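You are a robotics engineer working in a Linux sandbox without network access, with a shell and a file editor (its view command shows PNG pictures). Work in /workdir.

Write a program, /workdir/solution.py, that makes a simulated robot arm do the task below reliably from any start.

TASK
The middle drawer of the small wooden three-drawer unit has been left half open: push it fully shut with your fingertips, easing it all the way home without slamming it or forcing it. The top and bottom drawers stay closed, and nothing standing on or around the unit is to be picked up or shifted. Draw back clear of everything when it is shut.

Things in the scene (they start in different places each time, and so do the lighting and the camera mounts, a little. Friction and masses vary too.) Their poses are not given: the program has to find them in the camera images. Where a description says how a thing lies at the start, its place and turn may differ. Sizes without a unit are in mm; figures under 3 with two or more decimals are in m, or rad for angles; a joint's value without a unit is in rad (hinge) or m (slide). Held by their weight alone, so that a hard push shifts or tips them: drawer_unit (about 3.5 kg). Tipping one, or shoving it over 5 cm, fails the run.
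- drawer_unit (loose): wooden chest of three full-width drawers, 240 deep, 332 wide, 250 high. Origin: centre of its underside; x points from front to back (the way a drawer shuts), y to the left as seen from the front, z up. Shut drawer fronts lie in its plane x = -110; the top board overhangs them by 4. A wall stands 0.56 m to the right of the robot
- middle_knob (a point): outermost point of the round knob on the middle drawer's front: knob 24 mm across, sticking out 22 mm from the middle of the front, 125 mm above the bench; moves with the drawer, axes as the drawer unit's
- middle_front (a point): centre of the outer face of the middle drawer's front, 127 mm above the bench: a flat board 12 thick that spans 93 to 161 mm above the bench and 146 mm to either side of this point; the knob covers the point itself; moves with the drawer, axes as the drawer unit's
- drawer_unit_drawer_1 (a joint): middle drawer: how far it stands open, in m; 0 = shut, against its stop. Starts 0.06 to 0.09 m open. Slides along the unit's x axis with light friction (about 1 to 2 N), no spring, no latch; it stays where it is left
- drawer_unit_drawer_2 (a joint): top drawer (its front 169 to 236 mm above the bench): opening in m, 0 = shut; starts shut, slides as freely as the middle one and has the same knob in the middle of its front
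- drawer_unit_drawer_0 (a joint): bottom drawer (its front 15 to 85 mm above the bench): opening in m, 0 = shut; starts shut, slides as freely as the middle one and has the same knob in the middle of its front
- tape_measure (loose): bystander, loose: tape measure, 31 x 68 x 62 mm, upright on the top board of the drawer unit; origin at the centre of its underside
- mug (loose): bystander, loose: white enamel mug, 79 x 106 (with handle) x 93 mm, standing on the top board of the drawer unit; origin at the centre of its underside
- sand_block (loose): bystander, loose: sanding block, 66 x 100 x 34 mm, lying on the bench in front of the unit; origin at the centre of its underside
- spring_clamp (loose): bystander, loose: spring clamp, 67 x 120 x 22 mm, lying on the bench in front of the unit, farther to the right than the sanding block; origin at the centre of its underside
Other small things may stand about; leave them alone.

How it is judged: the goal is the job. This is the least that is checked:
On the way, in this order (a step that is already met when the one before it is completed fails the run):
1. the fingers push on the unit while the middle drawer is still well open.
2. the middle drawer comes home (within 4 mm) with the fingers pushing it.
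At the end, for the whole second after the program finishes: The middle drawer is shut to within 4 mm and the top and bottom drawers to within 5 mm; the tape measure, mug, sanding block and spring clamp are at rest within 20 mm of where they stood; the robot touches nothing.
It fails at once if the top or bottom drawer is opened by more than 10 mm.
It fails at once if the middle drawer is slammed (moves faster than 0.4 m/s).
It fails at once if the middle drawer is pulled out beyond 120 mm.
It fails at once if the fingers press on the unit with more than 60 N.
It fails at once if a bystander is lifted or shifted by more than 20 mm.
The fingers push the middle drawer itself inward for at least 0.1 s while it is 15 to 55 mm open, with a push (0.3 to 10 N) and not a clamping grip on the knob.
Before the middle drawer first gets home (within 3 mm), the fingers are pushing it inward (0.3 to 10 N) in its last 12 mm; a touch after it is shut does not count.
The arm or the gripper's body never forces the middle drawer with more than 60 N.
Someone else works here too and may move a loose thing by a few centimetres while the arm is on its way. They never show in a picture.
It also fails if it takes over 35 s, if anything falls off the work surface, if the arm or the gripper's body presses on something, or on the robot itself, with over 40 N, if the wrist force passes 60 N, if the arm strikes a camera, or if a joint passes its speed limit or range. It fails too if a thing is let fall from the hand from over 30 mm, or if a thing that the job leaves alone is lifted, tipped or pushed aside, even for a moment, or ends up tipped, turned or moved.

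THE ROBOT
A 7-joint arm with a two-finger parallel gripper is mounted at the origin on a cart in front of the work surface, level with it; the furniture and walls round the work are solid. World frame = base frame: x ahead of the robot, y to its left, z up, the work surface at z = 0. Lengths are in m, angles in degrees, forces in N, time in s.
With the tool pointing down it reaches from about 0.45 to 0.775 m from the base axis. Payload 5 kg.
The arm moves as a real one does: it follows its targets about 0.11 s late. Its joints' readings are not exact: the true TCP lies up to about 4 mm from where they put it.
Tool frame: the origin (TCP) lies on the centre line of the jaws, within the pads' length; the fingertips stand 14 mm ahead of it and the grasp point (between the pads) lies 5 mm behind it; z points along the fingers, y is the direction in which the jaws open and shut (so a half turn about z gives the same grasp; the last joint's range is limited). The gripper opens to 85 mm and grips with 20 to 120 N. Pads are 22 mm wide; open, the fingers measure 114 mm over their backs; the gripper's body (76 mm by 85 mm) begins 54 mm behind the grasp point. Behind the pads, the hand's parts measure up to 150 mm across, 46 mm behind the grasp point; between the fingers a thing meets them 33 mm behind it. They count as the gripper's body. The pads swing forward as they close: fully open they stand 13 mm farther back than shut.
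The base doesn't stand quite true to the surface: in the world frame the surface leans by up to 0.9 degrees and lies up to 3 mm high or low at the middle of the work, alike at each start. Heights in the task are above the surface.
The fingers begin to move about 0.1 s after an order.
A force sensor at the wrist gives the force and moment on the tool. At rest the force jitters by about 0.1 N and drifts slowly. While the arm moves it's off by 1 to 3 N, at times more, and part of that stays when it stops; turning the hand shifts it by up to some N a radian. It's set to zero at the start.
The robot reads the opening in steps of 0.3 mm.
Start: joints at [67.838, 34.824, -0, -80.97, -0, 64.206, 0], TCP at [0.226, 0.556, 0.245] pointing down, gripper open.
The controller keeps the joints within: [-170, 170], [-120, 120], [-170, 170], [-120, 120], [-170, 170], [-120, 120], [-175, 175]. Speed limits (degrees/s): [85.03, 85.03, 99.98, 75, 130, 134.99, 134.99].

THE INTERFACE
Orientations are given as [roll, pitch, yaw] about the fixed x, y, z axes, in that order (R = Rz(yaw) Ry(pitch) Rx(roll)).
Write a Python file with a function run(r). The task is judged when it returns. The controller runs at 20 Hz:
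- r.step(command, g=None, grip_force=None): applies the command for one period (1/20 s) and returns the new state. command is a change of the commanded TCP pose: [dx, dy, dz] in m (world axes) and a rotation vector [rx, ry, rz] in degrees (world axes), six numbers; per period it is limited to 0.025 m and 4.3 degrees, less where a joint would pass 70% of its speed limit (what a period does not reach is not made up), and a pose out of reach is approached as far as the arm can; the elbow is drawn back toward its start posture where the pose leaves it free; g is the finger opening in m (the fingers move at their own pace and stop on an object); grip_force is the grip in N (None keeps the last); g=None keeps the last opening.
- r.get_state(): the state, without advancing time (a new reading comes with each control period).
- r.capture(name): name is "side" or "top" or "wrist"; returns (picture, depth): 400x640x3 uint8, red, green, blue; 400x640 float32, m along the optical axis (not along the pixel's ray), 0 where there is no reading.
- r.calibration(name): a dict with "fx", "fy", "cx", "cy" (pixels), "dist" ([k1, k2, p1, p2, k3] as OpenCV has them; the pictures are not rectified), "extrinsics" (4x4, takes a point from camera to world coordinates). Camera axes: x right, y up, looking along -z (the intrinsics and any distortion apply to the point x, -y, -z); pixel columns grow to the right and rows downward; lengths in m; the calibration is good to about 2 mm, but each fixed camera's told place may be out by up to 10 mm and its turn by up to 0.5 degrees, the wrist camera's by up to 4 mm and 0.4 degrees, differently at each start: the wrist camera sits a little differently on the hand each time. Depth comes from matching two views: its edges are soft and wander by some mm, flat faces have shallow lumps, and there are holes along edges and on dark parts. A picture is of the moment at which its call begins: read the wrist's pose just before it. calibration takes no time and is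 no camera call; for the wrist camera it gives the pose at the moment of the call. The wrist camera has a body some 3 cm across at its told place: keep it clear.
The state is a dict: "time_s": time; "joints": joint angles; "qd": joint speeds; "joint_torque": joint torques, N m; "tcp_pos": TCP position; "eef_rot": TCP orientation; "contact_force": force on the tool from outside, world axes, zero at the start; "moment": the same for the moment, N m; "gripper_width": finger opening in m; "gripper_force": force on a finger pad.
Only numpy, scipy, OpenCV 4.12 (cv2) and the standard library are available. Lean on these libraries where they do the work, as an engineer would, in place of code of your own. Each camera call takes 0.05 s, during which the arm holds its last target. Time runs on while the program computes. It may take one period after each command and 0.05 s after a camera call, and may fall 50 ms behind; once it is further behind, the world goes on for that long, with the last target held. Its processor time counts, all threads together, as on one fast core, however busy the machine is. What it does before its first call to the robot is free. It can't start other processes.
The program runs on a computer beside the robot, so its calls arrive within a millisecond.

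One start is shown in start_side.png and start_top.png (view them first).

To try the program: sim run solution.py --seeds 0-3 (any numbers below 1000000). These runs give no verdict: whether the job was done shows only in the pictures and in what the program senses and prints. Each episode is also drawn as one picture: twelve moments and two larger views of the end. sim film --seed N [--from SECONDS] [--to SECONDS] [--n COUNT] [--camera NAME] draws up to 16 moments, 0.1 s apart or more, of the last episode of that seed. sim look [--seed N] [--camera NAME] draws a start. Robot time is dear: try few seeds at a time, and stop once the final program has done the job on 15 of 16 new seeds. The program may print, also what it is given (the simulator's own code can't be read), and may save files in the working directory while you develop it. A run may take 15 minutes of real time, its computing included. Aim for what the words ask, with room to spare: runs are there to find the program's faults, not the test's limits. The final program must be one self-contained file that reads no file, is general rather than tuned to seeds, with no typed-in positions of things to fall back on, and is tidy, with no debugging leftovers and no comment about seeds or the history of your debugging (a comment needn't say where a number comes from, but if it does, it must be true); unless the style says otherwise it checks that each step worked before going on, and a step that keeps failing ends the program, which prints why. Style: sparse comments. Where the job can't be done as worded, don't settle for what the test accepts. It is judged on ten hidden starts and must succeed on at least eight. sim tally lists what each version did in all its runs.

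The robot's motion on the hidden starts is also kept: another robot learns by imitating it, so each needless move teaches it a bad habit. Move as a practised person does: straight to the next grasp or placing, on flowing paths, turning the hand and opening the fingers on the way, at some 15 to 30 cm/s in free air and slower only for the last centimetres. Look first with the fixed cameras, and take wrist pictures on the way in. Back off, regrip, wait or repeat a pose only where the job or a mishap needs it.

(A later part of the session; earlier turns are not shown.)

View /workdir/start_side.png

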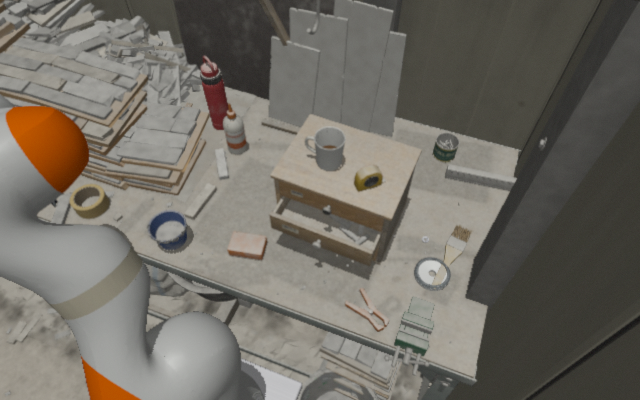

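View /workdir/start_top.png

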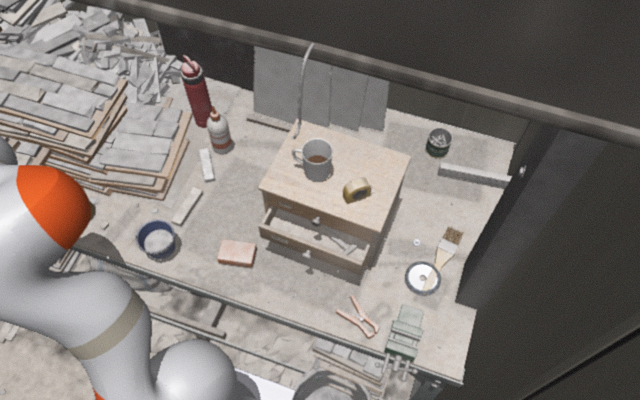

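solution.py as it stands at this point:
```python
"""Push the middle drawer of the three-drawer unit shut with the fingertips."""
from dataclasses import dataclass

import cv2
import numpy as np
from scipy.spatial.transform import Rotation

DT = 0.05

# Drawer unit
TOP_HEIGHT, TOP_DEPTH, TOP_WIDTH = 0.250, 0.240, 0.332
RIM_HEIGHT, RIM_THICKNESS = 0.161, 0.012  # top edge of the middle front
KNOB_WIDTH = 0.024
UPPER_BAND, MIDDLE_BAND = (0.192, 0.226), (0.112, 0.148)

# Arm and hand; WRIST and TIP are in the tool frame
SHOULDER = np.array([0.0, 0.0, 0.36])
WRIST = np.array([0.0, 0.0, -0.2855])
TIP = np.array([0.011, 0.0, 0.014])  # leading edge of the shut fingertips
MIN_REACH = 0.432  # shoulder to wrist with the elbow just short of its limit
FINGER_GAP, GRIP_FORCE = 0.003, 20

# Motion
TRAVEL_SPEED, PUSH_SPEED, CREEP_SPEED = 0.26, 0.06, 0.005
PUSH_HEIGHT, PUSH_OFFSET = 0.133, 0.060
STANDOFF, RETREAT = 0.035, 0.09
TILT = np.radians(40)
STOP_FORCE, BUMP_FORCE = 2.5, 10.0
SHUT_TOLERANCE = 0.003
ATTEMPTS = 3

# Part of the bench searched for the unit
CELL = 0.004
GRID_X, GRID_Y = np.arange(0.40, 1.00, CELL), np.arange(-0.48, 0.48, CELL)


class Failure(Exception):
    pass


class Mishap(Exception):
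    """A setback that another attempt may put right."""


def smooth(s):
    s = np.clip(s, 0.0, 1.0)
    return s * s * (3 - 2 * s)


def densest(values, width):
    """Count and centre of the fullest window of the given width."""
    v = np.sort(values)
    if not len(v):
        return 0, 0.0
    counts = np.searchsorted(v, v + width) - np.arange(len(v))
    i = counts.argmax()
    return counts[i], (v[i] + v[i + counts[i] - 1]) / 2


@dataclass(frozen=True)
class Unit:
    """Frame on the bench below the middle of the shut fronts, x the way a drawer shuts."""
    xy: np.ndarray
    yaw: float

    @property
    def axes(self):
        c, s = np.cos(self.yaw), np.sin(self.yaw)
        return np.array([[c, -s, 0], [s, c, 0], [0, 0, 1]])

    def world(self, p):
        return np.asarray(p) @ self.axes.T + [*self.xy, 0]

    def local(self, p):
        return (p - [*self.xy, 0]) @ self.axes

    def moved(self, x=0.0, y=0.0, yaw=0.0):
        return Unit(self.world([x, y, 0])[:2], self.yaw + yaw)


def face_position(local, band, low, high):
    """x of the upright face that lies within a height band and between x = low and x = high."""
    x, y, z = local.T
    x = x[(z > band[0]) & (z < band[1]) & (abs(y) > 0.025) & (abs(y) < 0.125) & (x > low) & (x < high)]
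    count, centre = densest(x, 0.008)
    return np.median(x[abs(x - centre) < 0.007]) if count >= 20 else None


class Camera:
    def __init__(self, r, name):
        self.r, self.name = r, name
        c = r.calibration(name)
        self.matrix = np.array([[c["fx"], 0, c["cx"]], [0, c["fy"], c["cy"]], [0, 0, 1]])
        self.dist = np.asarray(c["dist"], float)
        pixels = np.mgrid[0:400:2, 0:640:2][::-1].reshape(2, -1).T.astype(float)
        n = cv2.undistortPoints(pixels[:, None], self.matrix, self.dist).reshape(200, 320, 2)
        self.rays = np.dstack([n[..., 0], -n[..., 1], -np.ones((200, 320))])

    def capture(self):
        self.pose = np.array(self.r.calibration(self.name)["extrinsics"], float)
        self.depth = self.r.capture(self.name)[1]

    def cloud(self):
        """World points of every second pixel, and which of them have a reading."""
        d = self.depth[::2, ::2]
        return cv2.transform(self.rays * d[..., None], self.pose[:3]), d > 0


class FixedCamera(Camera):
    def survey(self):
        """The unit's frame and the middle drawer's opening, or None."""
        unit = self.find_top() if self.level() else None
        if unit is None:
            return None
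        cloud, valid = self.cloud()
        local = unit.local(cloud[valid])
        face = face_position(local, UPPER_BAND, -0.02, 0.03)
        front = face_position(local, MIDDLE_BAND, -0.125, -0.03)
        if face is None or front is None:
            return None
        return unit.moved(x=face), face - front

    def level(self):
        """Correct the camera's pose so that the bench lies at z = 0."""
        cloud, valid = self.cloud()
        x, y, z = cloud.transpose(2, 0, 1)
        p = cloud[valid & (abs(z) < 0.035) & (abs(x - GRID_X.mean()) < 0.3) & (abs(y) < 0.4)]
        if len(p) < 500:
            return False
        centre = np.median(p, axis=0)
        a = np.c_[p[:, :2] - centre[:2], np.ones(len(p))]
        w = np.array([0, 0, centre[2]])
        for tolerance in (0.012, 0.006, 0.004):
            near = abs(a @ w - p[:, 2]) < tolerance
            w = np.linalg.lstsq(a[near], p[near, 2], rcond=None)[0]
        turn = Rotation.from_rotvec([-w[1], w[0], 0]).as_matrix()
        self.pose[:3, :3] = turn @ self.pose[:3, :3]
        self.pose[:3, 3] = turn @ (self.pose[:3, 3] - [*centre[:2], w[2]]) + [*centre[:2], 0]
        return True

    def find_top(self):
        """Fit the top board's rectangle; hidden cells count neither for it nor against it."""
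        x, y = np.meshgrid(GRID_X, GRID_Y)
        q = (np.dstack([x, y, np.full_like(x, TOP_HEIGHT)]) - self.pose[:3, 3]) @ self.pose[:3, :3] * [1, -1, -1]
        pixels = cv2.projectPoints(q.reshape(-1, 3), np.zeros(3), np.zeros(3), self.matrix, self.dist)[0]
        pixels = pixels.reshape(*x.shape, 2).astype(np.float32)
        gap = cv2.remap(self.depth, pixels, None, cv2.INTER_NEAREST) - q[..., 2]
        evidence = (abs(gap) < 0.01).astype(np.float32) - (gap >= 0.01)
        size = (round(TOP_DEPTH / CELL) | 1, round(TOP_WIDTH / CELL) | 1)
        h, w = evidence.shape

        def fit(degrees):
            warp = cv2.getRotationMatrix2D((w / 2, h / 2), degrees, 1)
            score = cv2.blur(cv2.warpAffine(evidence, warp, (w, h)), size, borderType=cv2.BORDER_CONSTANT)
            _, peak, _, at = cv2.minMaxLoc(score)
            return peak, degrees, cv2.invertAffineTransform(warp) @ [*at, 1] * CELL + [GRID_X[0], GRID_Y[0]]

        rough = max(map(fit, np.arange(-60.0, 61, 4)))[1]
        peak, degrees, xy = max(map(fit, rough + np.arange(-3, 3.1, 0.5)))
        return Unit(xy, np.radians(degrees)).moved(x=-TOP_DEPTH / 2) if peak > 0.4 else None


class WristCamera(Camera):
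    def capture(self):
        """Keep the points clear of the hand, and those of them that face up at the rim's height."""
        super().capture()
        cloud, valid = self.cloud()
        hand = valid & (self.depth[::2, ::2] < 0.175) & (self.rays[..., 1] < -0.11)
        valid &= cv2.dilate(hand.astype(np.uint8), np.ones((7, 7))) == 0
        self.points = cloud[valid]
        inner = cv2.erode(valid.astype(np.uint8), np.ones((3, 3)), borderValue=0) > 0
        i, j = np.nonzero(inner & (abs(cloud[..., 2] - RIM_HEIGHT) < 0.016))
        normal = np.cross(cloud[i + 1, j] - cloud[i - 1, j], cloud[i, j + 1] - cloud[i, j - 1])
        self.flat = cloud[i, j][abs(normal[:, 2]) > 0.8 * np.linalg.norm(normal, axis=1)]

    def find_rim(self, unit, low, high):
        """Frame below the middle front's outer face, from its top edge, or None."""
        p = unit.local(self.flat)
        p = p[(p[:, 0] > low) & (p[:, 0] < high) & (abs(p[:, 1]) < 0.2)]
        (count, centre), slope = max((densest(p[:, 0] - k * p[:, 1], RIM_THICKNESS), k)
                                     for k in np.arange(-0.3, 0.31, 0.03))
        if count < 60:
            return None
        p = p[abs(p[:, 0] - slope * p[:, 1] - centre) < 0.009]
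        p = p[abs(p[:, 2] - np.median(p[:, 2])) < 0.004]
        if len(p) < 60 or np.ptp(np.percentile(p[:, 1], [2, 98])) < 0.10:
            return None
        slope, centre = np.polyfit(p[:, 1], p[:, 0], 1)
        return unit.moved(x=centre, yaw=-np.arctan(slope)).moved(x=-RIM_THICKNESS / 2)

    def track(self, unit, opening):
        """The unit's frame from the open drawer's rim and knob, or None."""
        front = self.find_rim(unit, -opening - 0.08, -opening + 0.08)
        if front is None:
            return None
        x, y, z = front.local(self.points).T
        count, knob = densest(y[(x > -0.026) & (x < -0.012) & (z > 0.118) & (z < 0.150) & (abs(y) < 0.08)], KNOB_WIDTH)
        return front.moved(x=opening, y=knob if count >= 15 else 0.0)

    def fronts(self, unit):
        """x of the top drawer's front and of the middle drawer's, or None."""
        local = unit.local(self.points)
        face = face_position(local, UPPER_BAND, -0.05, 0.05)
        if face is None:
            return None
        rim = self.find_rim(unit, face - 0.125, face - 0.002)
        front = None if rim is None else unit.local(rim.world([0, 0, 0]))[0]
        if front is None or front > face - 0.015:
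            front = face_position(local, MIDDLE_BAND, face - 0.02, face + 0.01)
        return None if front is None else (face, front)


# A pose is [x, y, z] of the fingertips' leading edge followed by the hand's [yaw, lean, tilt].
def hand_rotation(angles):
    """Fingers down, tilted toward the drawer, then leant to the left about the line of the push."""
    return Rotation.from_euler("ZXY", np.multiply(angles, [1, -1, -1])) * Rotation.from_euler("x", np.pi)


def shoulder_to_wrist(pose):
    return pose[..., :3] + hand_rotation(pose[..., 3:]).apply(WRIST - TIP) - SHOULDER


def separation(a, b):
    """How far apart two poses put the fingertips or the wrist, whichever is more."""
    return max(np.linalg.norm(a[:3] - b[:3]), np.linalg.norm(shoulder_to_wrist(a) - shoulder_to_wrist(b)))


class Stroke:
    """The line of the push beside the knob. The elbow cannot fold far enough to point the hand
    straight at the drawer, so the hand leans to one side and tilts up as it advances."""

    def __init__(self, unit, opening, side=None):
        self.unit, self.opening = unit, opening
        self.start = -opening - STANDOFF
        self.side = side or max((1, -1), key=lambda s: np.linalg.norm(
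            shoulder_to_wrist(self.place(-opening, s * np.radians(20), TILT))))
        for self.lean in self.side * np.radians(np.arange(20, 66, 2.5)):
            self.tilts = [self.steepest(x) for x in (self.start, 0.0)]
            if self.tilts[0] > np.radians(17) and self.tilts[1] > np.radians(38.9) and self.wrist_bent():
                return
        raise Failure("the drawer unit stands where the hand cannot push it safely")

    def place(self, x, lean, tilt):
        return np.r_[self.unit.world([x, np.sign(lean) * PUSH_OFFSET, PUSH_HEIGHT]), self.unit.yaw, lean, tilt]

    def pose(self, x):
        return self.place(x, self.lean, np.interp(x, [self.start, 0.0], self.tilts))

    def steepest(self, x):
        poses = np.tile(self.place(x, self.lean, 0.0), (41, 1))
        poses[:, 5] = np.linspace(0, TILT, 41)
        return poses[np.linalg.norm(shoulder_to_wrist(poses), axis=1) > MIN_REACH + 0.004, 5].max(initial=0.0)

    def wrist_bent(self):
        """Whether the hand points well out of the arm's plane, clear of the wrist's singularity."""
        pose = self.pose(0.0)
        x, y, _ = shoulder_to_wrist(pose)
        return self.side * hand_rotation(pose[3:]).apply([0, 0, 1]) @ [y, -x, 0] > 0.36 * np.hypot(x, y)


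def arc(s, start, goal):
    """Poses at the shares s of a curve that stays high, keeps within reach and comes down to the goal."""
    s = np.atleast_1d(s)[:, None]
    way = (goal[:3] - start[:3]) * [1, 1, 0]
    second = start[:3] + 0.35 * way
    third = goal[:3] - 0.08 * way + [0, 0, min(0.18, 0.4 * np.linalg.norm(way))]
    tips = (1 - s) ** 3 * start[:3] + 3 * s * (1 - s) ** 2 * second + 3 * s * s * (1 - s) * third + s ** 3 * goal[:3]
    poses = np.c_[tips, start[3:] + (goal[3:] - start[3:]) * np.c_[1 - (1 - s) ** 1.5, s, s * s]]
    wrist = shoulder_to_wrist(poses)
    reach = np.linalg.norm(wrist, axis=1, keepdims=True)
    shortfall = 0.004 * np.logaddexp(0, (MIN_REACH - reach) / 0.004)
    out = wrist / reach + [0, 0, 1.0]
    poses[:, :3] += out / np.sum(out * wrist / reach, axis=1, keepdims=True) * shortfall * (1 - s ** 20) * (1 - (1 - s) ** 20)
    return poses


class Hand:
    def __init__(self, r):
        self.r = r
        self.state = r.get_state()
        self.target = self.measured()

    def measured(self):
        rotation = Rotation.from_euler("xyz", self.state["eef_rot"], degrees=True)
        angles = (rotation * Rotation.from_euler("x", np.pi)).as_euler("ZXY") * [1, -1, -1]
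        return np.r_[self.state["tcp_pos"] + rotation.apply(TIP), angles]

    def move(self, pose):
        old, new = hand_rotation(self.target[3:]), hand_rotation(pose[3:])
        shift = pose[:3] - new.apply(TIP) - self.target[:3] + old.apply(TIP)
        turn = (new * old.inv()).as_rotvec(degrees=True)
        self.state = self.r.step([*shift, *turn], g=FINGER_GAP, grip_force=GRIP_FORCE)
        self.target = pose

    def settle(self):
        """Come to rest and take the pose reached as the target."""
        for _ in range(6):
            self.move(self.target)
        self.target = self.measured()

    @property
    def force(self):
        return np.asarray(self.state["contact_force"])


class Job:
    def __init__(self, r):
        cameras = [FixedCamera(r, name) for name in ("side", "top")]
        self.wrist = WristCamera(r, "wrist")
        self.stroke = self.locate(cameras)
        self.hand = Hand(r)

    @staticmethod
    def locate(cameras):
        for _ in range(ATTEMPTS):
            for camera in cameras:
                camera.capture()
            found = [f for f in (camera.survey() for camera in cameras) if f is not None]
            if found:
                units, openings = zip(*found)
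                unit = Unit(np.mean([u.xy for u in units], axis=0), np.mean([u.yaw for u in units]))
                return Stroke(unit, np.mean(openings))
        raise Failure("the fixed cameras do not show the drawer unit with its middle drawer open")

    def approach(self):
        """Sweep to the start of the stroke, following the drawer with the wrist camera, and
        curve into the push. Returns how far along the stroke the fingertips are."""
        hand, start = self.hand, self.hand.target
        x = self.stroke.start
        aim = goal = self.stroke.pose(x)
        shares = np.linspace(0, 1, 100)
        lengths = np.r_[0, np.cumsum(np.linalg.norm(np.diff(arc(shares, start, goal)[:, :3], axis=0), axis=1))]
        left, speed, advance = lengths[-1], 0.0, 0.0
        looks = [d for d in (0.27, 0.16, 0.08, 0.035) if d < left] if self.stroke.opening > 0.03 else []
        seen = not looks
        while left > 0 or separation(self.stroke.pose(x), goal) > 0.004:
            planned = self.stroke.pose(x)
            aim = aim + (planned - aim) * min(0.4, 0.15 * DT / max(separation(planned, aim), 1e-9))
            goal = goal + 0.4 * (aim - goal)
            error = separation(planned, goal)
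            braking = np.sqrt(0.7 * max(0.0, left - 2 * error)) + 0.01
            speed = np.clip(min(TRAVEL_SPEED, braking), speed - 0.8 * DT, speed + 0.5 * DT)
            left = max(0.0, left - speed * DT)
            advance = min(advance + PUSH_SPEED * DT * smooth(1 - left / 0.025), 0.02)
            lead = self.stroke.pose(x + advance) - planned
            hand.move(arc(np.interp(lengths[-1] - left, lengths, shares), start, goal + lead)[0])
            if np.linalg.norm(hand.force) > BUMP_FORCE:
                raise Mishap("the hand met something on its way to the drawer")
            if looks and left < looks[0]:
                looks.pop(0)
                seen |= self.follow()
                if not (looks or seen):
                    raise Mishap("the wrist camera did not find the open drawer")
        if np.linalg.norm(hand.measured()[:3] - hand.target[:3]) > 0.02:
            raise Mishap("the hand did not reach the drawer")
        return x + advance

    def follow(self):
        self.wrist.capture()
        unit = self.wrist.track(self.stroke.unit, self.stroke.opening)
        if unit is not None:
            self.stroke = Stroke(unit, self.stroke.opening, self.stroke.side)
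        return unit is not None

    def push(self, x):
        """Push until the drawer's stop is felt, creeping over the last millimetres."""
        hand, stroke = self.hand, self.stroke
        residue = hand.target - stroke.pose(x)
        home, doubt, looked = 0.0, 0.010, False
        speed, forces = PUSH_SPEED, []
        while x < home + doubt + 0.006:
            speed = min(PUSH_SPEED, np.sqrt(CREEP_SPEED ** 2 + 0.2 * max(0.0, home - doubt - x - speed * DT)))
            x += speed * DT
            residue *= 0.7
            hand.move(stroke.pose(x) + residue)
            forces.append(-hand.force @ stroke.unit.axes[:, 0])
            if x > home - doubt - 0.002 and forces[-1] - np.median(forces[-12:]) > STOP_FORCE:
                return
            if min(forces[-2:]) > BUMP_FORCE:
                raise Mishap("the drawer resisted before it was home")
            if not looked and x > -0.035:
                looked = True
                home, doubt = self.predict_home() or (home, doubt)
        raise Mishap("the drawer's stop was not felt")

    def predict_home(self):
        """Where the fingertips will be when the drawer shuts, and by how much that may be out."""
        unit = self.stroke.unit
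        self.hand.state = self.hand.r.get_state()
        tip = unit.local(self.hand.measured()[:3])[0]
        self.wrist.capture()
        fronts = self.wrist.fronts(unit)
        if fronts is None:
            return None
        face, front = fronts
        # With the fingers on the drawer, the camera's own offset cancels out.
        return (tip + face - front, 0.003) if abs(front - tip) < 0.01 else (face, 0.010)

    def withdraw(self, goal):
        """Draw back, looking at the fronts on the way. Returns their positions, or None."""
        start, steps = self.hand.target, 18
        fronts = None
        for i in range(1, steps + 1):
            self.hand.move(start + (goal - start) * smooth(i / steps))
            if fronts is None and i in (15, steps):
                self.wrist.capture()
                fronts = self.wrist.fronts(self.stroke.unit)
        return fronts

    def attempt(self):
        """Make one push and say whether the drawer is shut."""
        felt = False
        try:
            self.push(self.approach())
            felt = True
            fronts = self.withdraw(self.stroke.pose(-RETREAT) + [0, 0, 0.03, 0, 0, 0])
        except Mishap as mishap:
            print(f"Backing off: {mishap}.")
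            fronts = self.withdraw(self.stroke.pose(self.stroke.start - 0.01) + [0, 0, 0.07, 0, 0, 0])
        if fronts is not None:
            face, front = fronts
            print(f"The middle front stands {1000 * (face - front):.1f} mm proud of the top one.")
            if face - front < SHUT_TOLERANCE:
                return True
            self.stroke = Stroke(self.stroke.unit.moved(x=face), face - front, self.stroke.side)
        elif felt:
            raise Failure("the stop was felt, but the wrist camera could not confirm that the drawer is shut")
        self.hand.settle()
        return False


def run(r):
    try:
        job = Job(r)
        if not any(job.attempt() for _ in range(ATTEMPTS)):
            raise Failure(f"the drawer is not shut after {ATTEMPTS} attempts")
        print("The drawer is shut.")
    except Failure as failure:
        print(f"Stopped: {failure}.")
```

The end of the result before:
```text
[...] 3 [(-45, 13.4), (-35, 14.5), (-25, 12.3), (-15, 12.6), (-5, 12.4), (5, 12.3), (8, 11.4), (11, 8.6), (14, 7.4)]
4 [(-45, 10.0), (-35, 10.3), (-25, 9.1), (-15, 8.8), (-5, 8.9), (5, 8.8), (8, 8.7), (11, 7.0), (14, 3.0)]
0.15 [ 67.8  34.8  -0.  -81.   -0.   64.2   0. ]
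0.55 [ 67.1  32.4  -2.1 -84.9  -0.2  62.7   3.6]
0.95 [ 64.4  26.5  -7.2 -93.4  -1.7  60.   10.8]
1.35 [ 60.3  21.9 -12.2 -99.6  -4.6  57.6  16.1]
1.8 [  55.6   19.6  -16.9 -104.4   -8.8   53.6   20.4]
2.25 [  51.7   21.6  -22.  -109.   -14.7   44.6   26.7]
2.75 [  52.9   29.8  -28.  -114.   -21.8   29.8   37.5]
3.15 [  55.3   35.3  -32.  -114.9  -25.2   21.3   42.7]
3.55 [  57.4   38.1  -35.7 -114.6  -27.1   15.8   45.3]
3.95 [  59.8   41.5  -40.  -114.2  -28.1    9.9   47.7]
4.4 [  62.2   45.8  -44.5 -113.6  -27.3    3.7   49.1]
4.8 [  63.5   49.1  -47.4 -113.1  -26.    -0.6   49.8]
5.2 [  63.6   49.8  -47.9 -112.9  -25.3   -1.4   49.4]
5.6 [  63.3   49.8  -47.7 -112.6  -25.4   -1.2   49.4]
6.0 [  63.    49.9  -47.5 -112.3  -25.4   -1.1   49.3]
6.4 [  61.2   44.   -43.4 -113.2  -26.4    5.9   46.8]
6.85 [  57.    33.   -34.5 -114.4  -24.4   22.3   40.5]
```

```bash
cd /workdir; python3 - <<'E'
s=open('solution.py').read()
for a,b in [("(0.27, 0.16, 0.08, 0.035)","(0.25, 0.11, 0.045)"),
("STOP_FORCE, BUMP_FORCE = 2.5, 10.0","STOP_FORCE, JAM_FORCE, BUMP_FORCE = 2.5, 8.0, 12.0"),
("min(forces[-2:]) > BUMP_FORCE","min(forces[-2:]) - forces[0] > JAM_FORCE"),
("SHUT_TOLERANCE = 0.003","SHUT_TOLERANCE = 0.002"),
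("(tip + face - front, 0.003) if abs(front - tip) < 0.01 else","(tip + face - front, 0.002) if abs(front - tip) < 0.012 else"),
("x < home + doubt + 0.006","x < home + doubt + 0.008"),
("    out = wrist / reach + [0, 0, 1.0]\n    poses[:, :3] += out / np.sum(out * wrist / reach, axis=1, keepdims=True) * shortfall * (1 - s ** 20) * (1 - (1 - s) ** 20)",
 "    fade = (1 - s ** 20) * (1 - (1 - s) ** 20)\n    out_and_up = (wrist + [0, 0, 1] * reach) / (reach + wrist[:, 2:])\n    poses[:, :3] += out_and_up * shortfall * fade"),
("        count, knob = densest(y[(x > -0.026) & (x < -0.012) & (z > 0.118) & (z < 0.150) & (abs(y) < 0.08)], KNOB_WIDTH)",
 "        proud = (x > -0.026) & (x < -0.012) & (z > 0.118) & (z < 0.150) & (abs(y) < 0.08)\n        count, knob = densest(y[proud], KNOB_WIDTH)"),
]:
    assert a in s,a; s=s.replace(a,b)
open('solution.py','w').write(s)
E
python3 kin2.py | head -7
cat > fault.py <<'E'
_l=Job.locate
def _loc(c):
    s=_l(c); return Stroke(s.unit.moved(x=.033,y=-.025,yaw=.1),s.opening)
Job.locate=staticmethod(_loc)
_m=Hand.move; _n=[0]
_pp=Job.push
class Early(Exception): pass
def _push2(self,x):
    _n[0]+=1
    if _n[0]>1: return _pp(self,x)
    def mv(h,p):
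        _m(h,p)
        if self.stroke.unit.local(p[:3])[0]>-.002: raise Early
    Hand.move=mv
    try:_pp(self,x)
    except Early: pass
    Hand.move=_m
Job.push=_push2
E
cat solution.py rec.py fault.py > dbg.py; sim run dbg.py --seeds 4-5
```

```text
cx cy yaw sh lean T tips body cam wrist | body cam wrist q4 q6 q7 v j
[   0.67   -0.16  -35.      0.    -50.      2.05   21.32   22.84   47.58  135.39    5.45   19.33  120.29 -116.46    0.01   72.91    0.34    1.  ]
[  0.75   0.14  33.     0.    55.     4.35  24.22  44.19 118.14 203.75  13.19  31.01 131.19 -83.04  63.77 112.09   0.58   7.  ]
[   0.67   -0.16  -35.      1.    -65.      2.05   10.01    5.     36.07  113.88    5.15   18.95  119.89 -116.7     7.99   86.2     0.33    1.  ]
[  0.75   0.14  33.     1.    62.5    4.35  24.15  44.25 118.17 203.8   13.86  36.03 132.07 -83.04  63.77 116.39   0.66   7.  ]
[   0.67   -0.16  -35.      2.    -65.      2.4     0.      5.     34.65  112.46    4.86   18.94  119.89 -116.46    8.55   86.91    0.34    1.  ]
[  0.75   0.14  33.     2.    62.5    4.7   16.09  36.19 114.71 197.57  13.58  36.07 132.12 -83.04  63.77 115.34   0.58   7.  ]
seed 4: ran (12.45 s)
  peaks (forces smoothed over 0.04 s; joint_speed as a share of its limit): {'wrist_N': 9.66, 'joint_speed': 0.4}
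  printed:
      track t=2.25 (array([-27.1,  29.4]), -5.0)
      track t=2.85 (array([ 0.3, -2.1]), -0.1)
      track t=3.15 (array([-0. ,  0.5]), 0.0)
      stroke [ 0.626 -0.085] -21 open 0.0739 lean 20.0 [33. 40.]
      fronts [ 0.0016 -0.0407]
      home [0.0017 0.002 ]
      fronts [ 0.0011 -0.0024]
    The middle front stands 3.5 mm proud of the top one.
      stroke [ 0.627 -0.085] -21 open 0.0035 lean 20.0 [40. 40.]
      fronts [ 0.0005 -0.0031]
      home [0.0005 0.01  ]
      stop t=10.20 at 0.0013
      fronts [0.0001 0.0011]
    The middle front stands -1.0 mm proud of the top one.
    The drawer is shut.
    record 6
seed 5: ran (8.85 s)
  peaks (forces smoothed over 0.04 s; joint_speed as a share of its limit): {'wrist_N': 4.11, 'joint_speed': 0.47}
  printed:
      track t=2.95 (array([-29.4,  26. ]), -5.5)
      track t=3.55 (array([-0.5, -0.2]), 0.2)
      track t=3.85 (array([-0.5, -1.7]), -0.0)
      stroke [ 0.564 -0.155] 5 open 0.0840 lean -20.0 [31. 40.]
      fronts [-0.0004 -0.0393]
      home [-0.001  0.002]
      fronts [-0.0006 -0.0008]
    The middle front stands 0.2 mm proud of the top one.
    The drawer is shut.
    record 5
seed 4 drawn, picture: /workdir/pics/film_14_4.png
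seed 5 drawn, picture: /workdir/pics/film_14_5.png
2 run
```

```bash
cd /workdir; python3 - <<'E'
s=open('solution.py').read()
for a,b in [("(0.25, 0.11, 0.045)","LOOKS"),
("TILT = np.radians(40)\n","LOOKS = (0.25, 0.12, 0.055)  # way still to go at each wrist picture\nTILT = np.radians(40)\n"),
("""        if unit is not None:
            self.stroke = Stroke(unit, self.stroke.opening, self.stroke.side)
        return unit is not None
""","""        if unit is None:
            return False
        shift = np.linalg.norm(unit.xy - self.stroke.unit.xy)
        if shift > 0.015:
            print(f"Following the unit, which stands {1000 * shift:.0f} mm from where it was last seen.")
        self.stroke = Stroke(unit, self.stroke.opening, self.stroke.side)
        return True
"""),
("    def follow(self):\n",'    def follow(self):\n        """Aim the stroke afresh from a wrist picture; says whether the drawer was found."""\n'),
]:
    assert a in s,a; s=s.replace(a,b)
open('solution.py','w').write(s)
E
sim run solution.py --seeds 100-107
```

```text
seed 100: ran (9.05 s)
  peaks (forces smoothed over 0.04 s; joint_speed as a share of its limit): {'wrist_N': 7.35, 'joint_speed': 0.51}
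  printed:
    The middle front stands -1.2 mm proud of the top one.
    The drawer is shut.
seed 101: ran (7.8 s)
  peaks (forces smoothed over 0.04 s; joint_speed as a share of its limit): {'wrist_N': 10.32, 'joint_speed': 0.35}
  printed:
    The middle front stands -1.0 mm proud of the top one.
    The drawer is shut.
seed 102: ran (8.4 s)
  peaks (forces smoothed over 0.04 s; joint_speed as a share of its limit): {'wrist_N': 7.53, 'joint_speed': 0.4}
  printed:
    The middle front stands -1.2 mm proud of the top one.
    The drawer is shut.
seed 103: ran (8.45 s)
  peaks (forces smoothed over 0.04 s; joint_speed as a share of its limit): {'wrist_N': 7.68, 'joint_speed': 0.54}
  printed:
    Following the unit, which stands 19 mm from where it was last seen.
    The middle front stands -1.0 mm proud of the top one.
    The drawer is shut.
seed 104: ran (8.75 s)
  peaks (forces smoothed over 0.04 s; joint_speed as a share of its limit): {'wrist_N': 7.35, 'joint_speed': 0.52}
  printed:
    The middle front stands -1.5 mm proud of the top one.
    The drawer is shut.
seed 105: ran (8.95 s)
  peaks (forces smoothed over 0.04 s; joint_speed as a share of its limit): {'wrist_N': 10.37, 'joint_speed': 0.57}
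  printed:
    The middle front stands -1.6 mm proud of the top one.
    The drawer is shut.
seed 106: ran (8.45 s)
  peaks (forces smoothed over 0.04 s; joint_speed as a share of its limit): {'wrist_N': 8.46, 'joint_speed': 0.34}
  printed:
    The middle front stands -1.3 mm proud of the top one.
    The drawer is shut.
seed 107: ran (9.35 s)
  peaks (forces smoothed over 0.04 s; joint_speed as a share of its limit): {'wrist_N': 8.04, 'joint_speed': 0.51}
  printed:
    The middle front stands -1.7 mm proud of the top one.
    The drawer is shut.
seed 100 drawn, picture: /workdir/pics/film_22_100.png
seed 101 drawn, picture: /workdir/pics/film_22_101.png
seed 102 drawn, picture: /workdir/pics/film_22_102.png
seed 103 drawn, picture: /workdir/pics/film_22_103.png
seed 104 drawn, picture: /workdir/pics/film_22_104.png
seed 105 drawn, picture: /workdir/pics/film_22_105.png
seed 106 drawn, picture: /workdir/pics/film_22_106.png
seed 107 drawn, picture: /workdir/pics/film_22_107.png
8 run
```

```bash
cd /workdir; cat > sheet.py <<'E'
import cv2,numpy as np,sys,glob
T=[]
for s in sys.argv[1:]:
    I=cv2.imread(sorted(glob.glob(f'pics/film_*_{s}.png'))[-1])
    z=lambda a:cv2.resize(a,(400,300),interpolation=cv2.INTER_CUBIC)
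    a=z(I[20:200,60:300]);b=z(I[470:650,960:1200]);cv2.putText(a,s,(5,25),0,.8,(0,255,0),2)
    T.append(np.hstack([a,b,z(I[675:,:600])[:,50:350]]))
cv2.imwrite('v.png',np.vstack([np.hstack(T[i:i+2]) for i in range(0,len(T),2)]))
E
python3 sheet.py $(seq 100 107)
```

View /workdir/v.png

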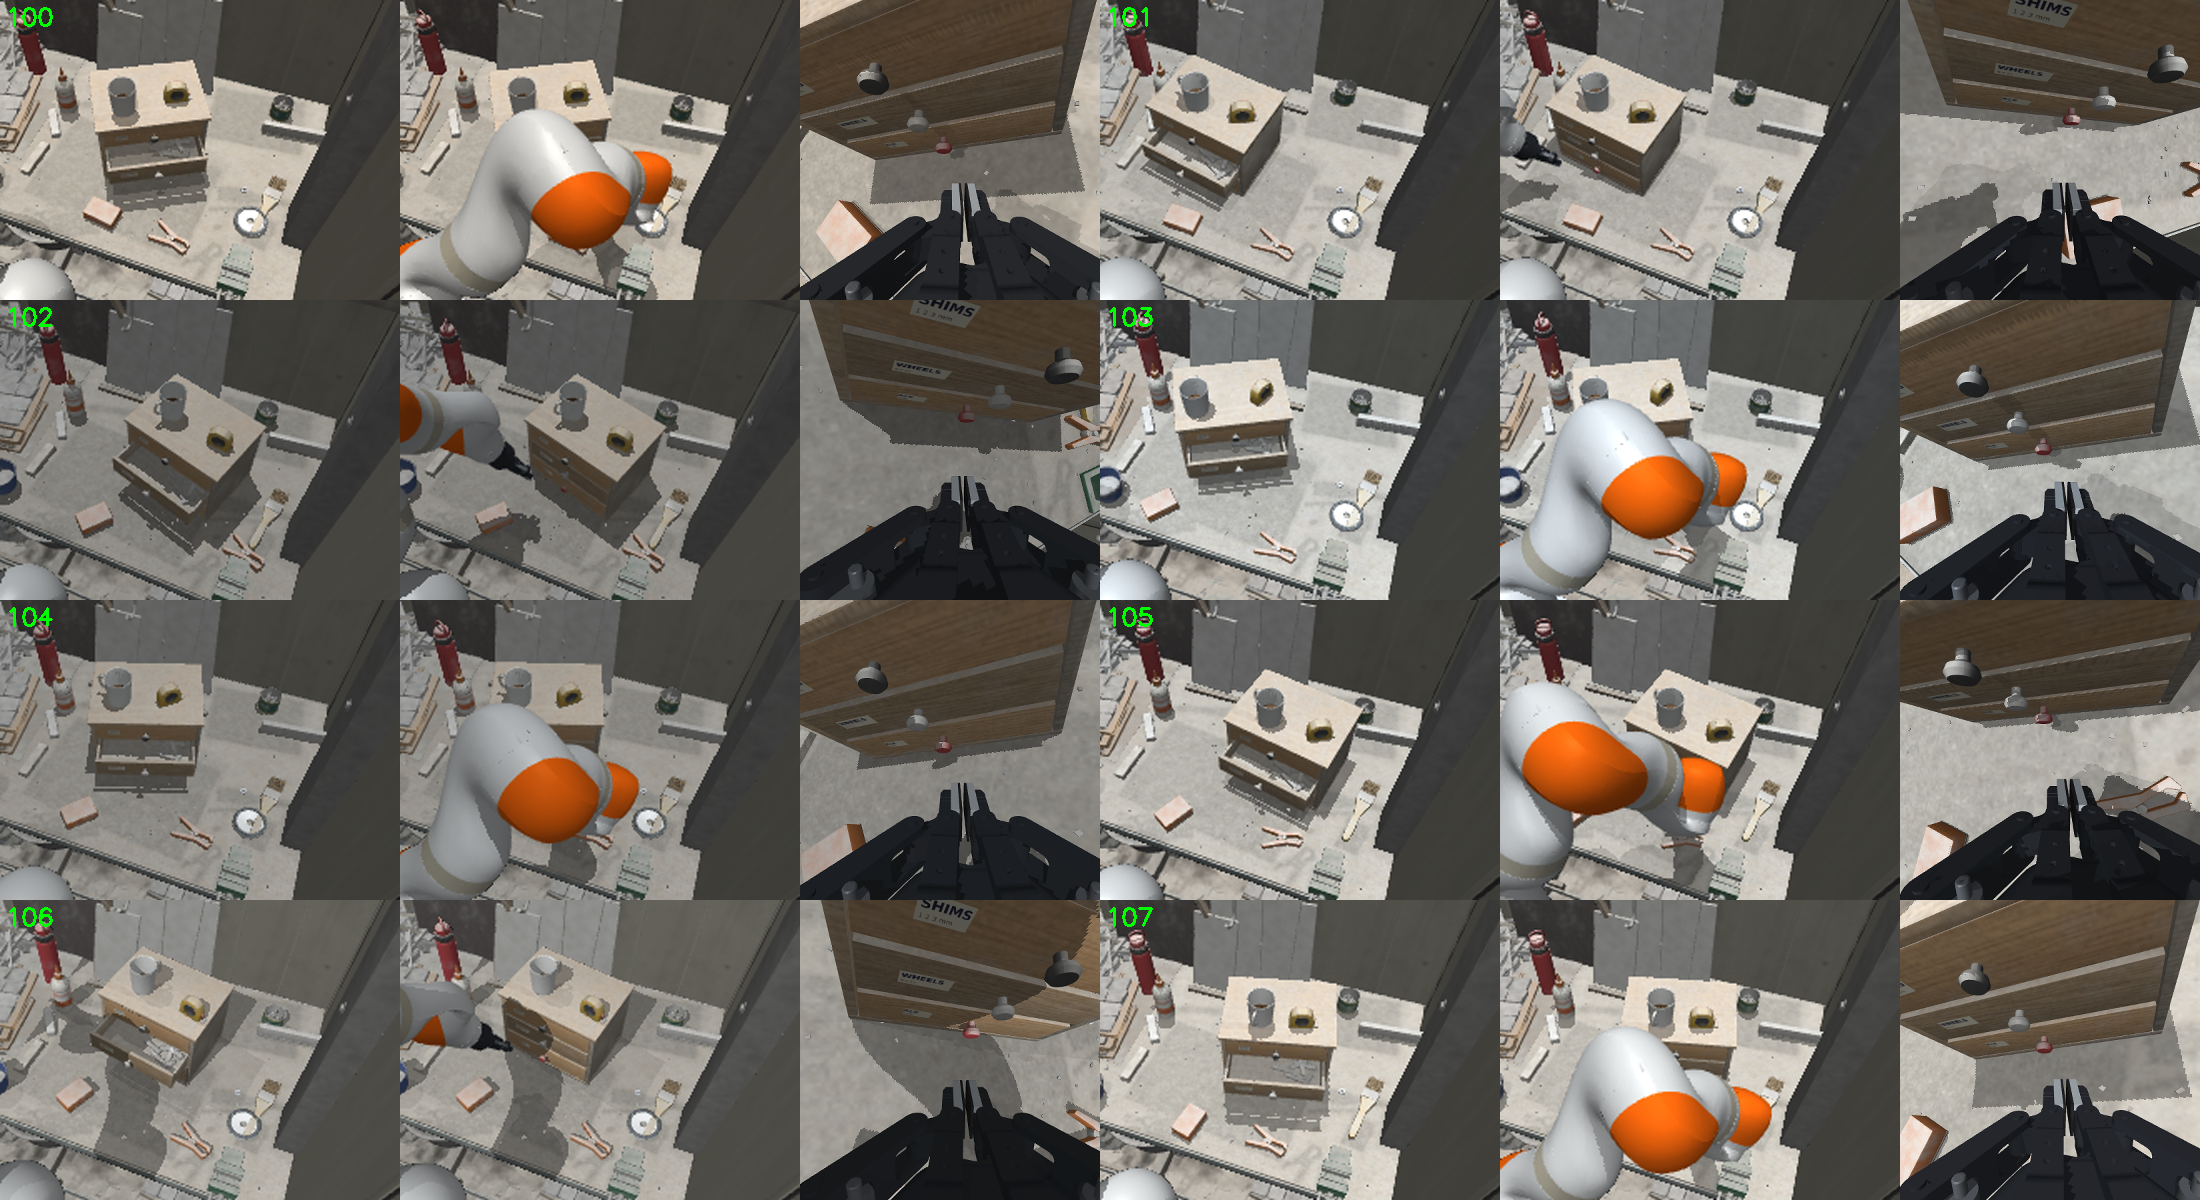

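```bash
cd /workdir; sim run solution.py --seeds 108-115 | grep -v drawn; python3 sheet.py $(seq 108 115); sim tally; sed -n 175,400p solution.py
```

View /workdir/v.png

```text
seed 108: ran (9.15 s)
  peaks (forces smoothed over 0.04 s; joint_speed as a share of its limit): {'wrist_N': 11.37, 'joint_speed': 0.43}
  printed:
    The middle front stands -1.4 mm proud of the top one.
    The drawer is shut.
seed 109: ran (8.5 s)
  peaks (forces smoothed over 0.04 s; joint_speed as a share of its limit): {'wrist_N': 7.61, 'joint_speed': 0.51}
  printed:
    The middle front stands -1.6 mm proud of the top one.
    The drawer is shut.
seed 110: ran (8.55 s)
  peaks (forces smoothed over 0.04 s; joint_speed as a share of its limit): {'wrist_N': 8.18, 'joint_speed': 0.53}
  printed:
    The middle front stands -1.4 mm proud of the top one.
    The drawer is shut.
seed 111: ran (8.85 s)
  peaks (forces smoothed over 0.04 s; joint_speed as a share of its limit): {'wrist_N': 7.17, 'joint_speed': 0.52}
  printed:
    The middle front stands -1.7 mm proud of the top one.
    The drawer is shut.
seed 112: ran (7.9 s)
  peaks (forces smoothed over 0.04 s; joint_speed as a share of its limit): {'wrist_N': 10.69, 'joint_speed': 0.37}
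  printed:
    The middle front stands -1.3 mm proud of the top one.
    The drawer is shut.
seed 113: ran (8.35 s)
  peaks (forces smoothed over 0.04 s; joint_speed as a share of its limit): {'wrist_N': 7.85, 'joint_speed': 0.49}
  printed:
    The middle front stands -1.5 mm proud of the top one.
    The drawer is shut.
seed 114: ran (8.65 s)
  peaks (forces smoothed over 0.04 s; joint_speed as a share of its limit): {'wrist_N': 10.75, 'joint_speed': 0.49}
  printed:
    The middle front stands -1.7 mm proud of the top one.
    The drawer is shut.
seed 115: ran (8.8 s)
  peaks (forces smoothed over 0.04 s; joint_speed as a share of its limit): {'wrist_N': 8.14, 'joint_speed': 0.52}
  printed:
    The middle front stands -1.9 mm proud of the top one.
    The drawer is shut.
8 run
version 1, grab.py: 1 runs, on seeds 0; peak wrist force 0 N, highest fall 0 mm, largest shift of a thing to be left alone 0 mm
version 2, grab.py: 6 runs, on seeds 1-6; peak wrist force 0 N, highest fall 0 mm, largest shift of a thing to be left alone 0 mm
version 3, dbg.py: 1 runs, on seeds 6; peak wrist force 9 N, highest fall 0 mm, largest shift of a thing to be left alone 0 mm
version 4, dbg.py: 4 runs, on seeds 0-3; peak wrist force 9 N, highest fall 0 mm, largest shift of a thing to be left alone 0 mm
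version 5, dbg.py: 2 runs, on seeds 4-5; peak wrist force 10 N, highest fall 0 mm, largest shift of a thing to be left alone 0 mm
version 6, solution.py as it stands: 16 runs, on seeds 100-115; peak wrist force 11 N, highest fall 0 mm, largest shift of a thing to be left alone 0 mm
        self.flat = cloud[i, j][abs(normal[:, 2]) > 0.8 * np.linalg.norm(normal, axis=1)]

    def find_rim(self, unit, low, high):
        """Frame below the middle front's outer face, from its top edge, or None."""
        p = unit.local(self.flat)
        p = p[(p[:, 0] > low) & (p[:, 0] < high) & (abs(p[:, 1]) < 0.2)]
        (count, centre), slope = max((densest(p[:, 0] - k * p[:, 1], RIM_THICKNESS), k)
                                     for k in np.arange(-0.3, 0.31, 0.03))
        if count < 60:
            return None
        p = p[abs(p[:, 0] - slope * p[:, 1] - centre) < 0.009]
        p = p[abs(p[:, 2] - np.median(p[:, 2])) < 0.004]
        if len(p) < 60 or np.ptp(np.percentile(p[:, 1], [2, 98])) < 0.10:
            return None
        slope, centre = np.polyfit(p[:, 1], p[:, 0], 1)
        return unit.moved(x=centre, yaw=-np.arctan(slope)).moved(x=-RIM_THICKNESS / 2)

    def track(self, unit, opening):
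        """The unit's frame from the open drawer's rim and knob, or None."""
        front = self.find_rim(unit, -opening - 0.08, -opening + 0.08)
        if front is None:
            return None
        x, y, z = front.local(self.points).T
        proud = (x > -0.026) & (x < -0.012) & (z > 0.118) & (z < 0.150) & (abs(y) < 0.08)
        count, knob = densest(y[proud], KNOB_WIDTH)
        return front.moved(x=opening, y=knob if count >= 15 else 0.0)

    def fronts(self, unit):
        """x of the top drawer's front and of the middle drawer's, or None."""
        local = unit.local(self.points)
        face = face_position(local, UPPER_BAND, -0.05, 0.05)
        if face is None:
            return None
        rim = self.find_rim(unit, face - 0.125, face - 0.002)
        front = None if rim is None else unit.local(rim.world([0, 0, 0]))[0]
        if front is None or front > face - 0.015:
            front = face_position(local, MIDDLE_BAND, face - 0.02, face + 0.01)
        return None if front is None else (face, front)


# A pose is [x, y, z] of the fingertips' leading edge followed by the hand's [yaw, lean, tilt].
def hand_rotation(angles):
    """Fingers down, tilted toward the drawer, then leant to the left about the line of the push."""
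    return Rotation.from_euler("ZXY", np.multiply(angles, [1, -1, -1])) * Rotation.from_euler("x", np.pi)


def shoulder_to_wrist(pose):
    return pose[..., :3] + hand_rotation(pose[..., 3:]).apply(WRIST - TIP) - SHOULDER


def separation(a, b):
    """How far apart two poses put the fingertips or the wrist, whichever is more."""
    return max(np.linalg.norm(a[:3] - b[:3]), np.linalg.norm(shoulder_to_wrist(a) - shoulder_to_wrist(b)))


class Stroke:
    """The line of the push beside the knob. The elbow cannot fold far enough to point the hand
    straight at the drawer, so the hand leans to one side and tilts up as it advances."""

    def __init__(self, unit, opening, side=None):
        self.unit, self.opening = unit, opening
        self.start = -opening - STANDOFF
        self.side = side or max((1, -1), key=lambda s: np.linalg.norm(
            shoulder_to_wrist(self.place(-opening, s * np.radians(20), TILT))))
        for self.lean in self.side * np.radians(np.arange(20, 66, 2.5)):
            self.tilts = [self.steepest(x) for x in (self.start, 0.0)]
            if self.tilts[0] > np.radians(17) and self.tilts[1] > np.radians(38.9) and self.wrist_bent():
                return
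        raise Failure("the drawer unit stands where the hand cannot push it safely")

    def place(self, x, lean, tilt):
        return np.r_[self.unit.world([x, np.sign(lean) * PUSH_OFFSET, PUSH_HEIGHT]), self.unit.yaw, lean, tilt]

    def pose(self, x):
        return self.place(x, self.lean, np.interp(x, [self.start, 0.0], self.tilts))

    def steepest(self, x):
        poses = np.tile(self.place(x, self.lean, 0.0), (41, 1))
        poses[:, 5] = np.linspace(0, TILT, 41)
        return poses[np.linalg.norm(shoulder_to_wrist(poses), axis=1) > MIN_REACH + 0.004, 5].max(initial=0.0)

    def wrist_bent(self):
        """Whether the hand points well out of the arm's plane, clear of the wrist's singularity."""
        pose = self.pose(0.0)
        x, y, _ = shoulder_to_wrist(pose)
        return self.side * hand_rotation(pose[3:]).apply([0, 0, 1]) @ [y, -x, 0] > 0.36 * np.hypot(x, y)


def arc(s, start, goal):
    """Poses at the shares s of a curve that stays high, keeps within reach and comes down to the goal."""
    s = np.atleast_1d(s)[:, None]
    way = (goal[:3] - start[:3]) * [1, 1, 0]
    second = start[:3] + 0.35 * way
    third = goal[:3] - 0.08 * way + [0, 0, min(0.18, 0.4 * np.linalg.norm(way))]
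    tips = (1 - s) ** 3 * start[:3] + 3 * s * (1 - s) ** 2 * second + 3 * s * s * (1 - s) * third + s ** 3 * goal[:3]
    poses = np.c_[tips, start[3:] + (goal[3:] - start[3:]) * np.c_[1 - (1 - s) ** 1.5, s, s * s]]
    wrist = shoulder_to_wrist(poses)
    reach = np.linalg.norm(wrist, axis=1, keepdims=True)
    shortfall = 0.004 * np.logaddexp(0, (MIN_REACH - reach) / 0.004)
    fade = (1 - s ** 20) * (1 - (1 - s) ** 20)
    out_and_up = (wrist + [0, 0, 1] * reach) / (reach + wrist[:, 2:])
    poses[:, :3] += out_and_up * shortfall * fade
    return poses


class Hand:
    def __init__(self, r):
        self.r = r
        self.state = r.get_state()
        self.target = self.measured()

    def measured(self):
        rotation = Rotation.from_euler("xyz", self.state["eef_rot"], degrees=True)
        angles = (rotation * Rotation.from_euler("x", np.pi)).as_euler("ZXY") * [1, -1, -1]
        return np.r_[self.state["tcp_pos"] + rotation.apply(TIP), angles]

    def move(self, pose):
        old, new = hand_rotation(self.target[3:]), hand_rotation(pose[3:])
        shift = pose[:3] - new.apply(TIP) - self.target[:3] + old.apply(TIP)
        turn = (new * old.inv()).as_rotvec(degrees=True)
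        self.state = self.r.step([*shift, *turn], g=FINGER_GAP, grip_force=GRIP_FORCE)
        self.target = pose

    def settle(self):
        """Come to rest and take the pose reached as the target."""
        for _ in range(6):
            self.move(self.target)
        self.target = self.measured()

    @property
    def force(self):
        return np.asarray(self.state["contact_force"])


class Job:
    def __init__(self, r):
        cameras = [FixedCamera(r, name) for name in ("side", "top")]
        self.wrist = WristCamera(r, "wrist")
        self.stroke = self.locate(cameras)
        self.hand = Hand(r)

    @staticmethod
    def locate(cameras):
        for _ in range(ATTEMPTS):
            for camera in cameras:
                camera.capture()
            found = [f for f in (camera.survey() for camera in cameras) if f is not None]
            if found:
                units, openings = zip(*found)
                unit = Unit(np.mean([u.xy for u in units], axis=0), np.mean([u.yaw for u in units]))
                return Stroke(unit, np.mean(openings))
        raise Failure("the fixed cameras do not show the drawer unit with its middle drawer open")

    def approach(self):
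        """Sweep to the start of the stroke, following the drawer with the wrist camera, and
        curve into the push. Returns how far along the stroke the fingertips are."""
        hand, start = self.hand, self.hand.target
        x = self.stroke.start
        aim = goal = self.stroke.pose(x)
        shares = np.linspace(0, 1, 100)
        lengths = np.r_[0, np.cumsum(np.linalg.norm(np.diff(arc(shares, start, goal)[:, :3], axis=0), axis=1))]
        left, speed, advance = lengths[-1], 0.0, 0.0
        looks = [d for d in LOOKS if d < left] if self.stroke.opening > 0.03 else []
        seen = not looks
        while left > 0 or separation(self.stroke.pose(x), goal) > 0.004:
            planned = self.stroke.pose(x)
            aim = aim + (planned - aim) * min(0.4, 0.15 * DT / max(separation(planned, aim), 1e-9))
            goal = goal + 0.4 * (aim - goal)
            error = separation(planned, goal)
            braking = np.sqrt(0.7 * max(0.0, left - 2 * error)) + 0.01
            speed = np.clip(min(TRAVEL_SPEED, braking), speed - 0.8 * DT, speed + 0.5 * DT)
            left = max(0.0, left - speed * DT)
            advance = min(advance + PUSH_SPEED * DT * smooth(1 - left / 0.025), 0.02)
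            lead = self.stroke.pose(x + advance) - planned
            hand.move(arc(np.interp(lengths[-1] - left, lengths, shares), start, goal + lead)[0])
            if np.linalg.norm(hand.force) > BUMP_FORCE:
                raise Mishap("the hand met something on its way to the drawer")
            if looks and left < looks[0]:
                looks.pop(0)
                seen |= self.follow()
                if not (looks or seen):
                    raise Mishap("the wrist camera did not find the open drawer")
        if np.linalg.norm(hand.measured()[:3] - hand.target[:3]) > 0.02:
            raise Mishap("the hand did not reach the drawer")
        return x + advance

    def follow(self):
        """Aim the stroke afresh from a wrist picture; says whether the drawer was found."""
        self.wrist.capture()
        unit = self.wrist.track(self.stroke.unit, self.stroke.opening)
        if unit is None:
            return False
        shift = np.linalg.norm(unit.xy - self.stroke.unit.xy)
        if shift > 0.015:
            print(f"Following the unit, which stands {1000 * shift:.0f} mm from where it was last seen.")
        self.stroke = Stroke(unit, self.stroke.opening, self.stroke.side)
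        return True

    def push(self, x):
        """Push until the drawer's stop is felt, creeping over the last millimetres."""
        hand, stroke = self.hand, self.stroke
        residue = hand.target - stroke.pose(x)
        home, doubt, looked = 0.0, 0.010, False
        speed, forces = PUSH_SPEED, []
        while x < home + doubt + 0.008:
            speed = min(PUSH_SPEED, np.sqrt(CREEP_SPEED ** 2 + 0.2 * max(0.0, home - doubt - x - speed * DT)))
            x += speed * DT
            residue *= 0.7
            hand.move(stroke.pose(x) + residue)
            forces.append(-hand.force @ stroke.unit.axes[:, 0])
            if x > home - doubt - 0.002 and forces[-1] - np.median(forces[-12:]) > STOP_FORCE:
                return
            if min(forces[-2:]) - forces[0] > JAM_FORCE:
                raise Mishap("the drawer resisted before it was home")
            if not looked and x > -0.035:
                looked = True
                home, doubt = self.predict_home() or (home, doubt)
        raise Mishap("the drawer's stop was not felt")

    def predict_home(self):
        """Where the fingertips will be when the drawer shuts, and by how much that may be out."""
        unit = self.stroke.unit
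        self.hand.state = self.hand.r.get_state()
        tip = unit.local(self.hand.measured()[:3])[0]
        self.wrist.capture()
        fronts = self.wrist.fronts(unit)
```

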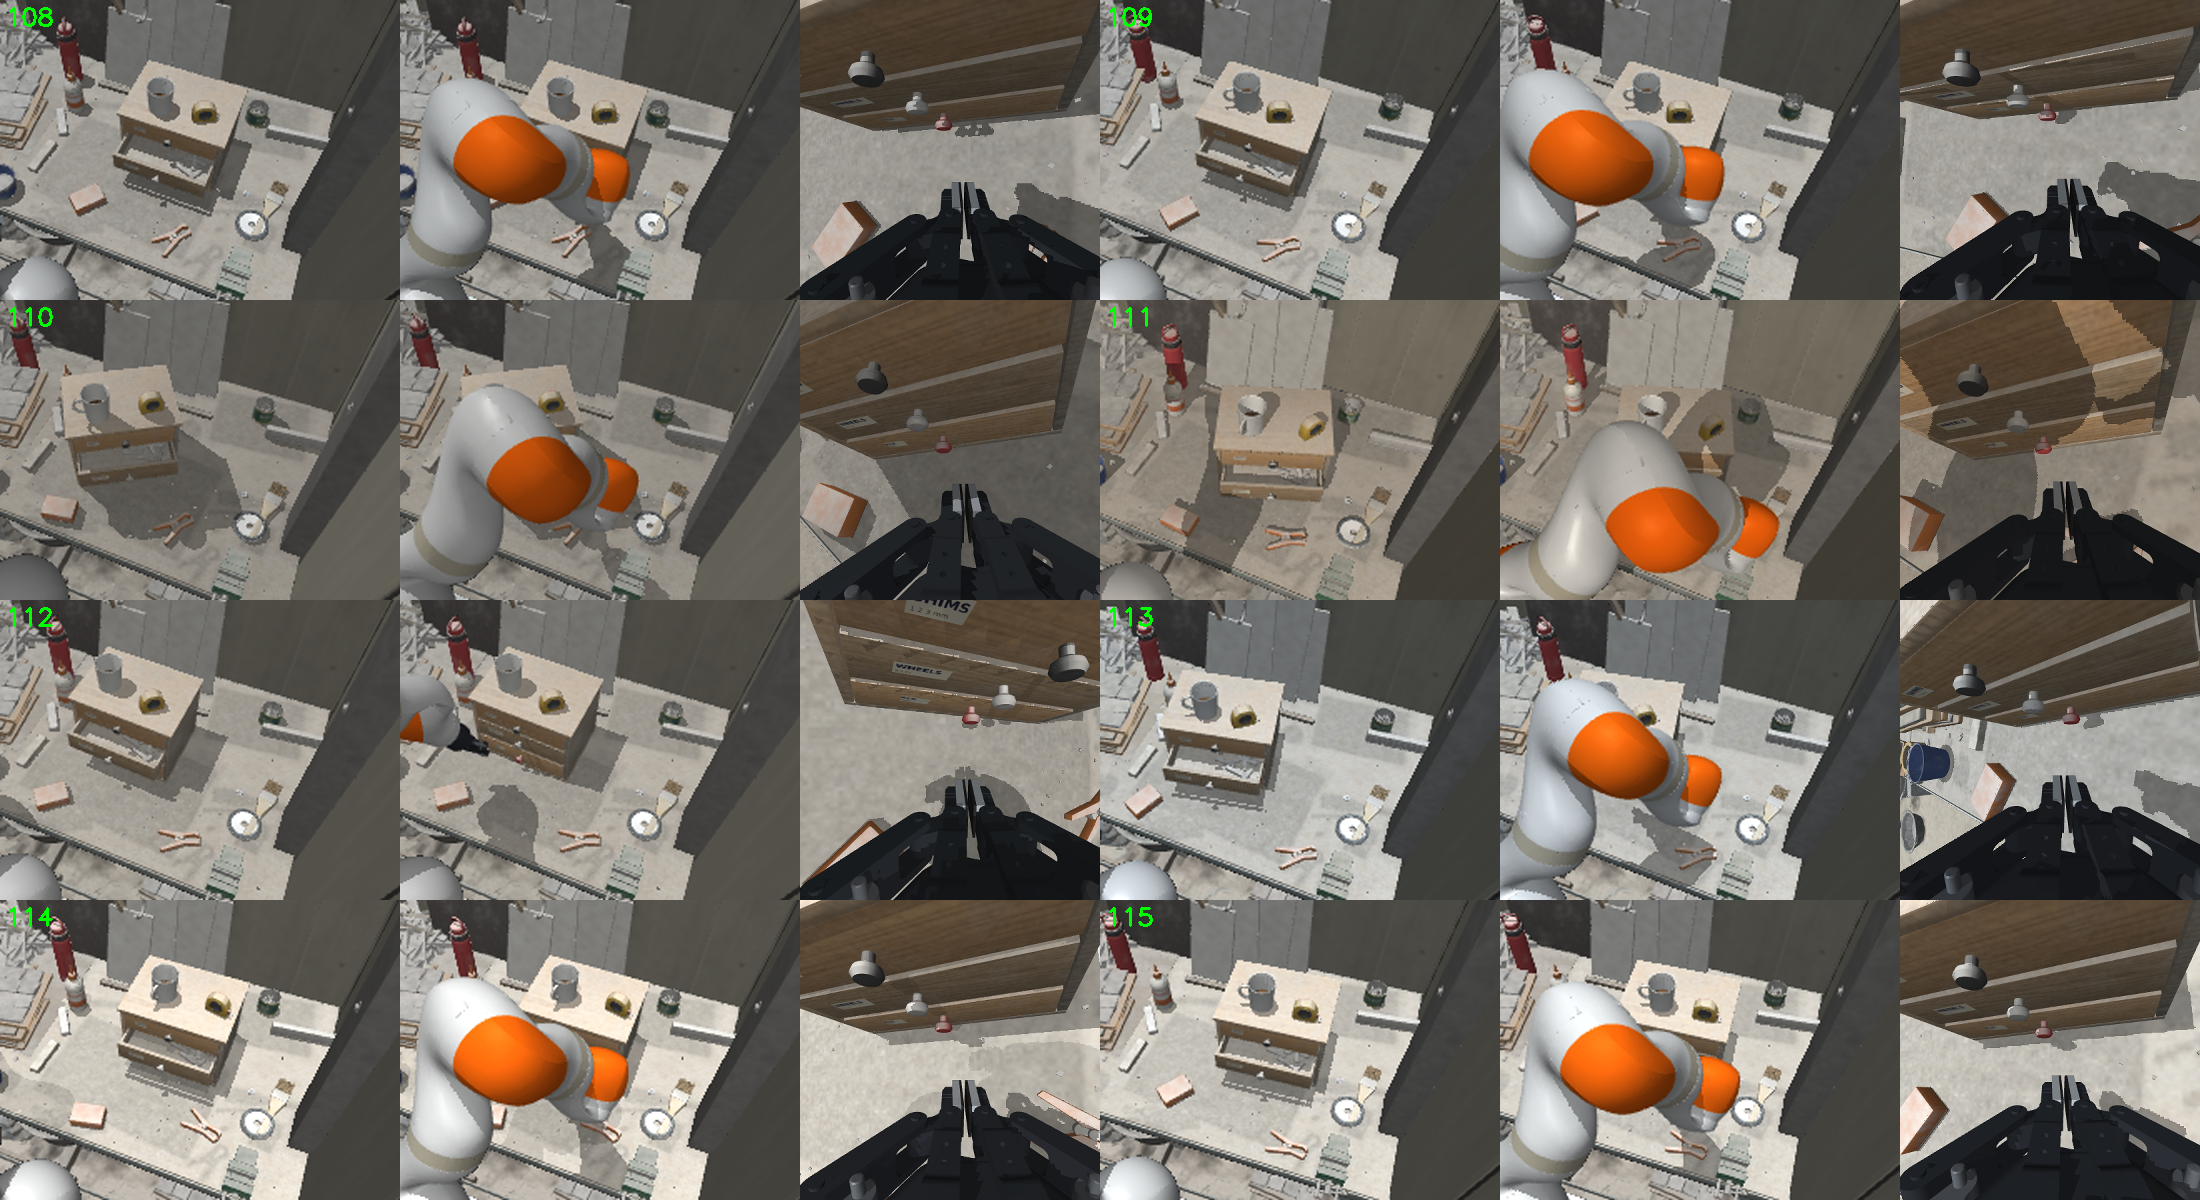

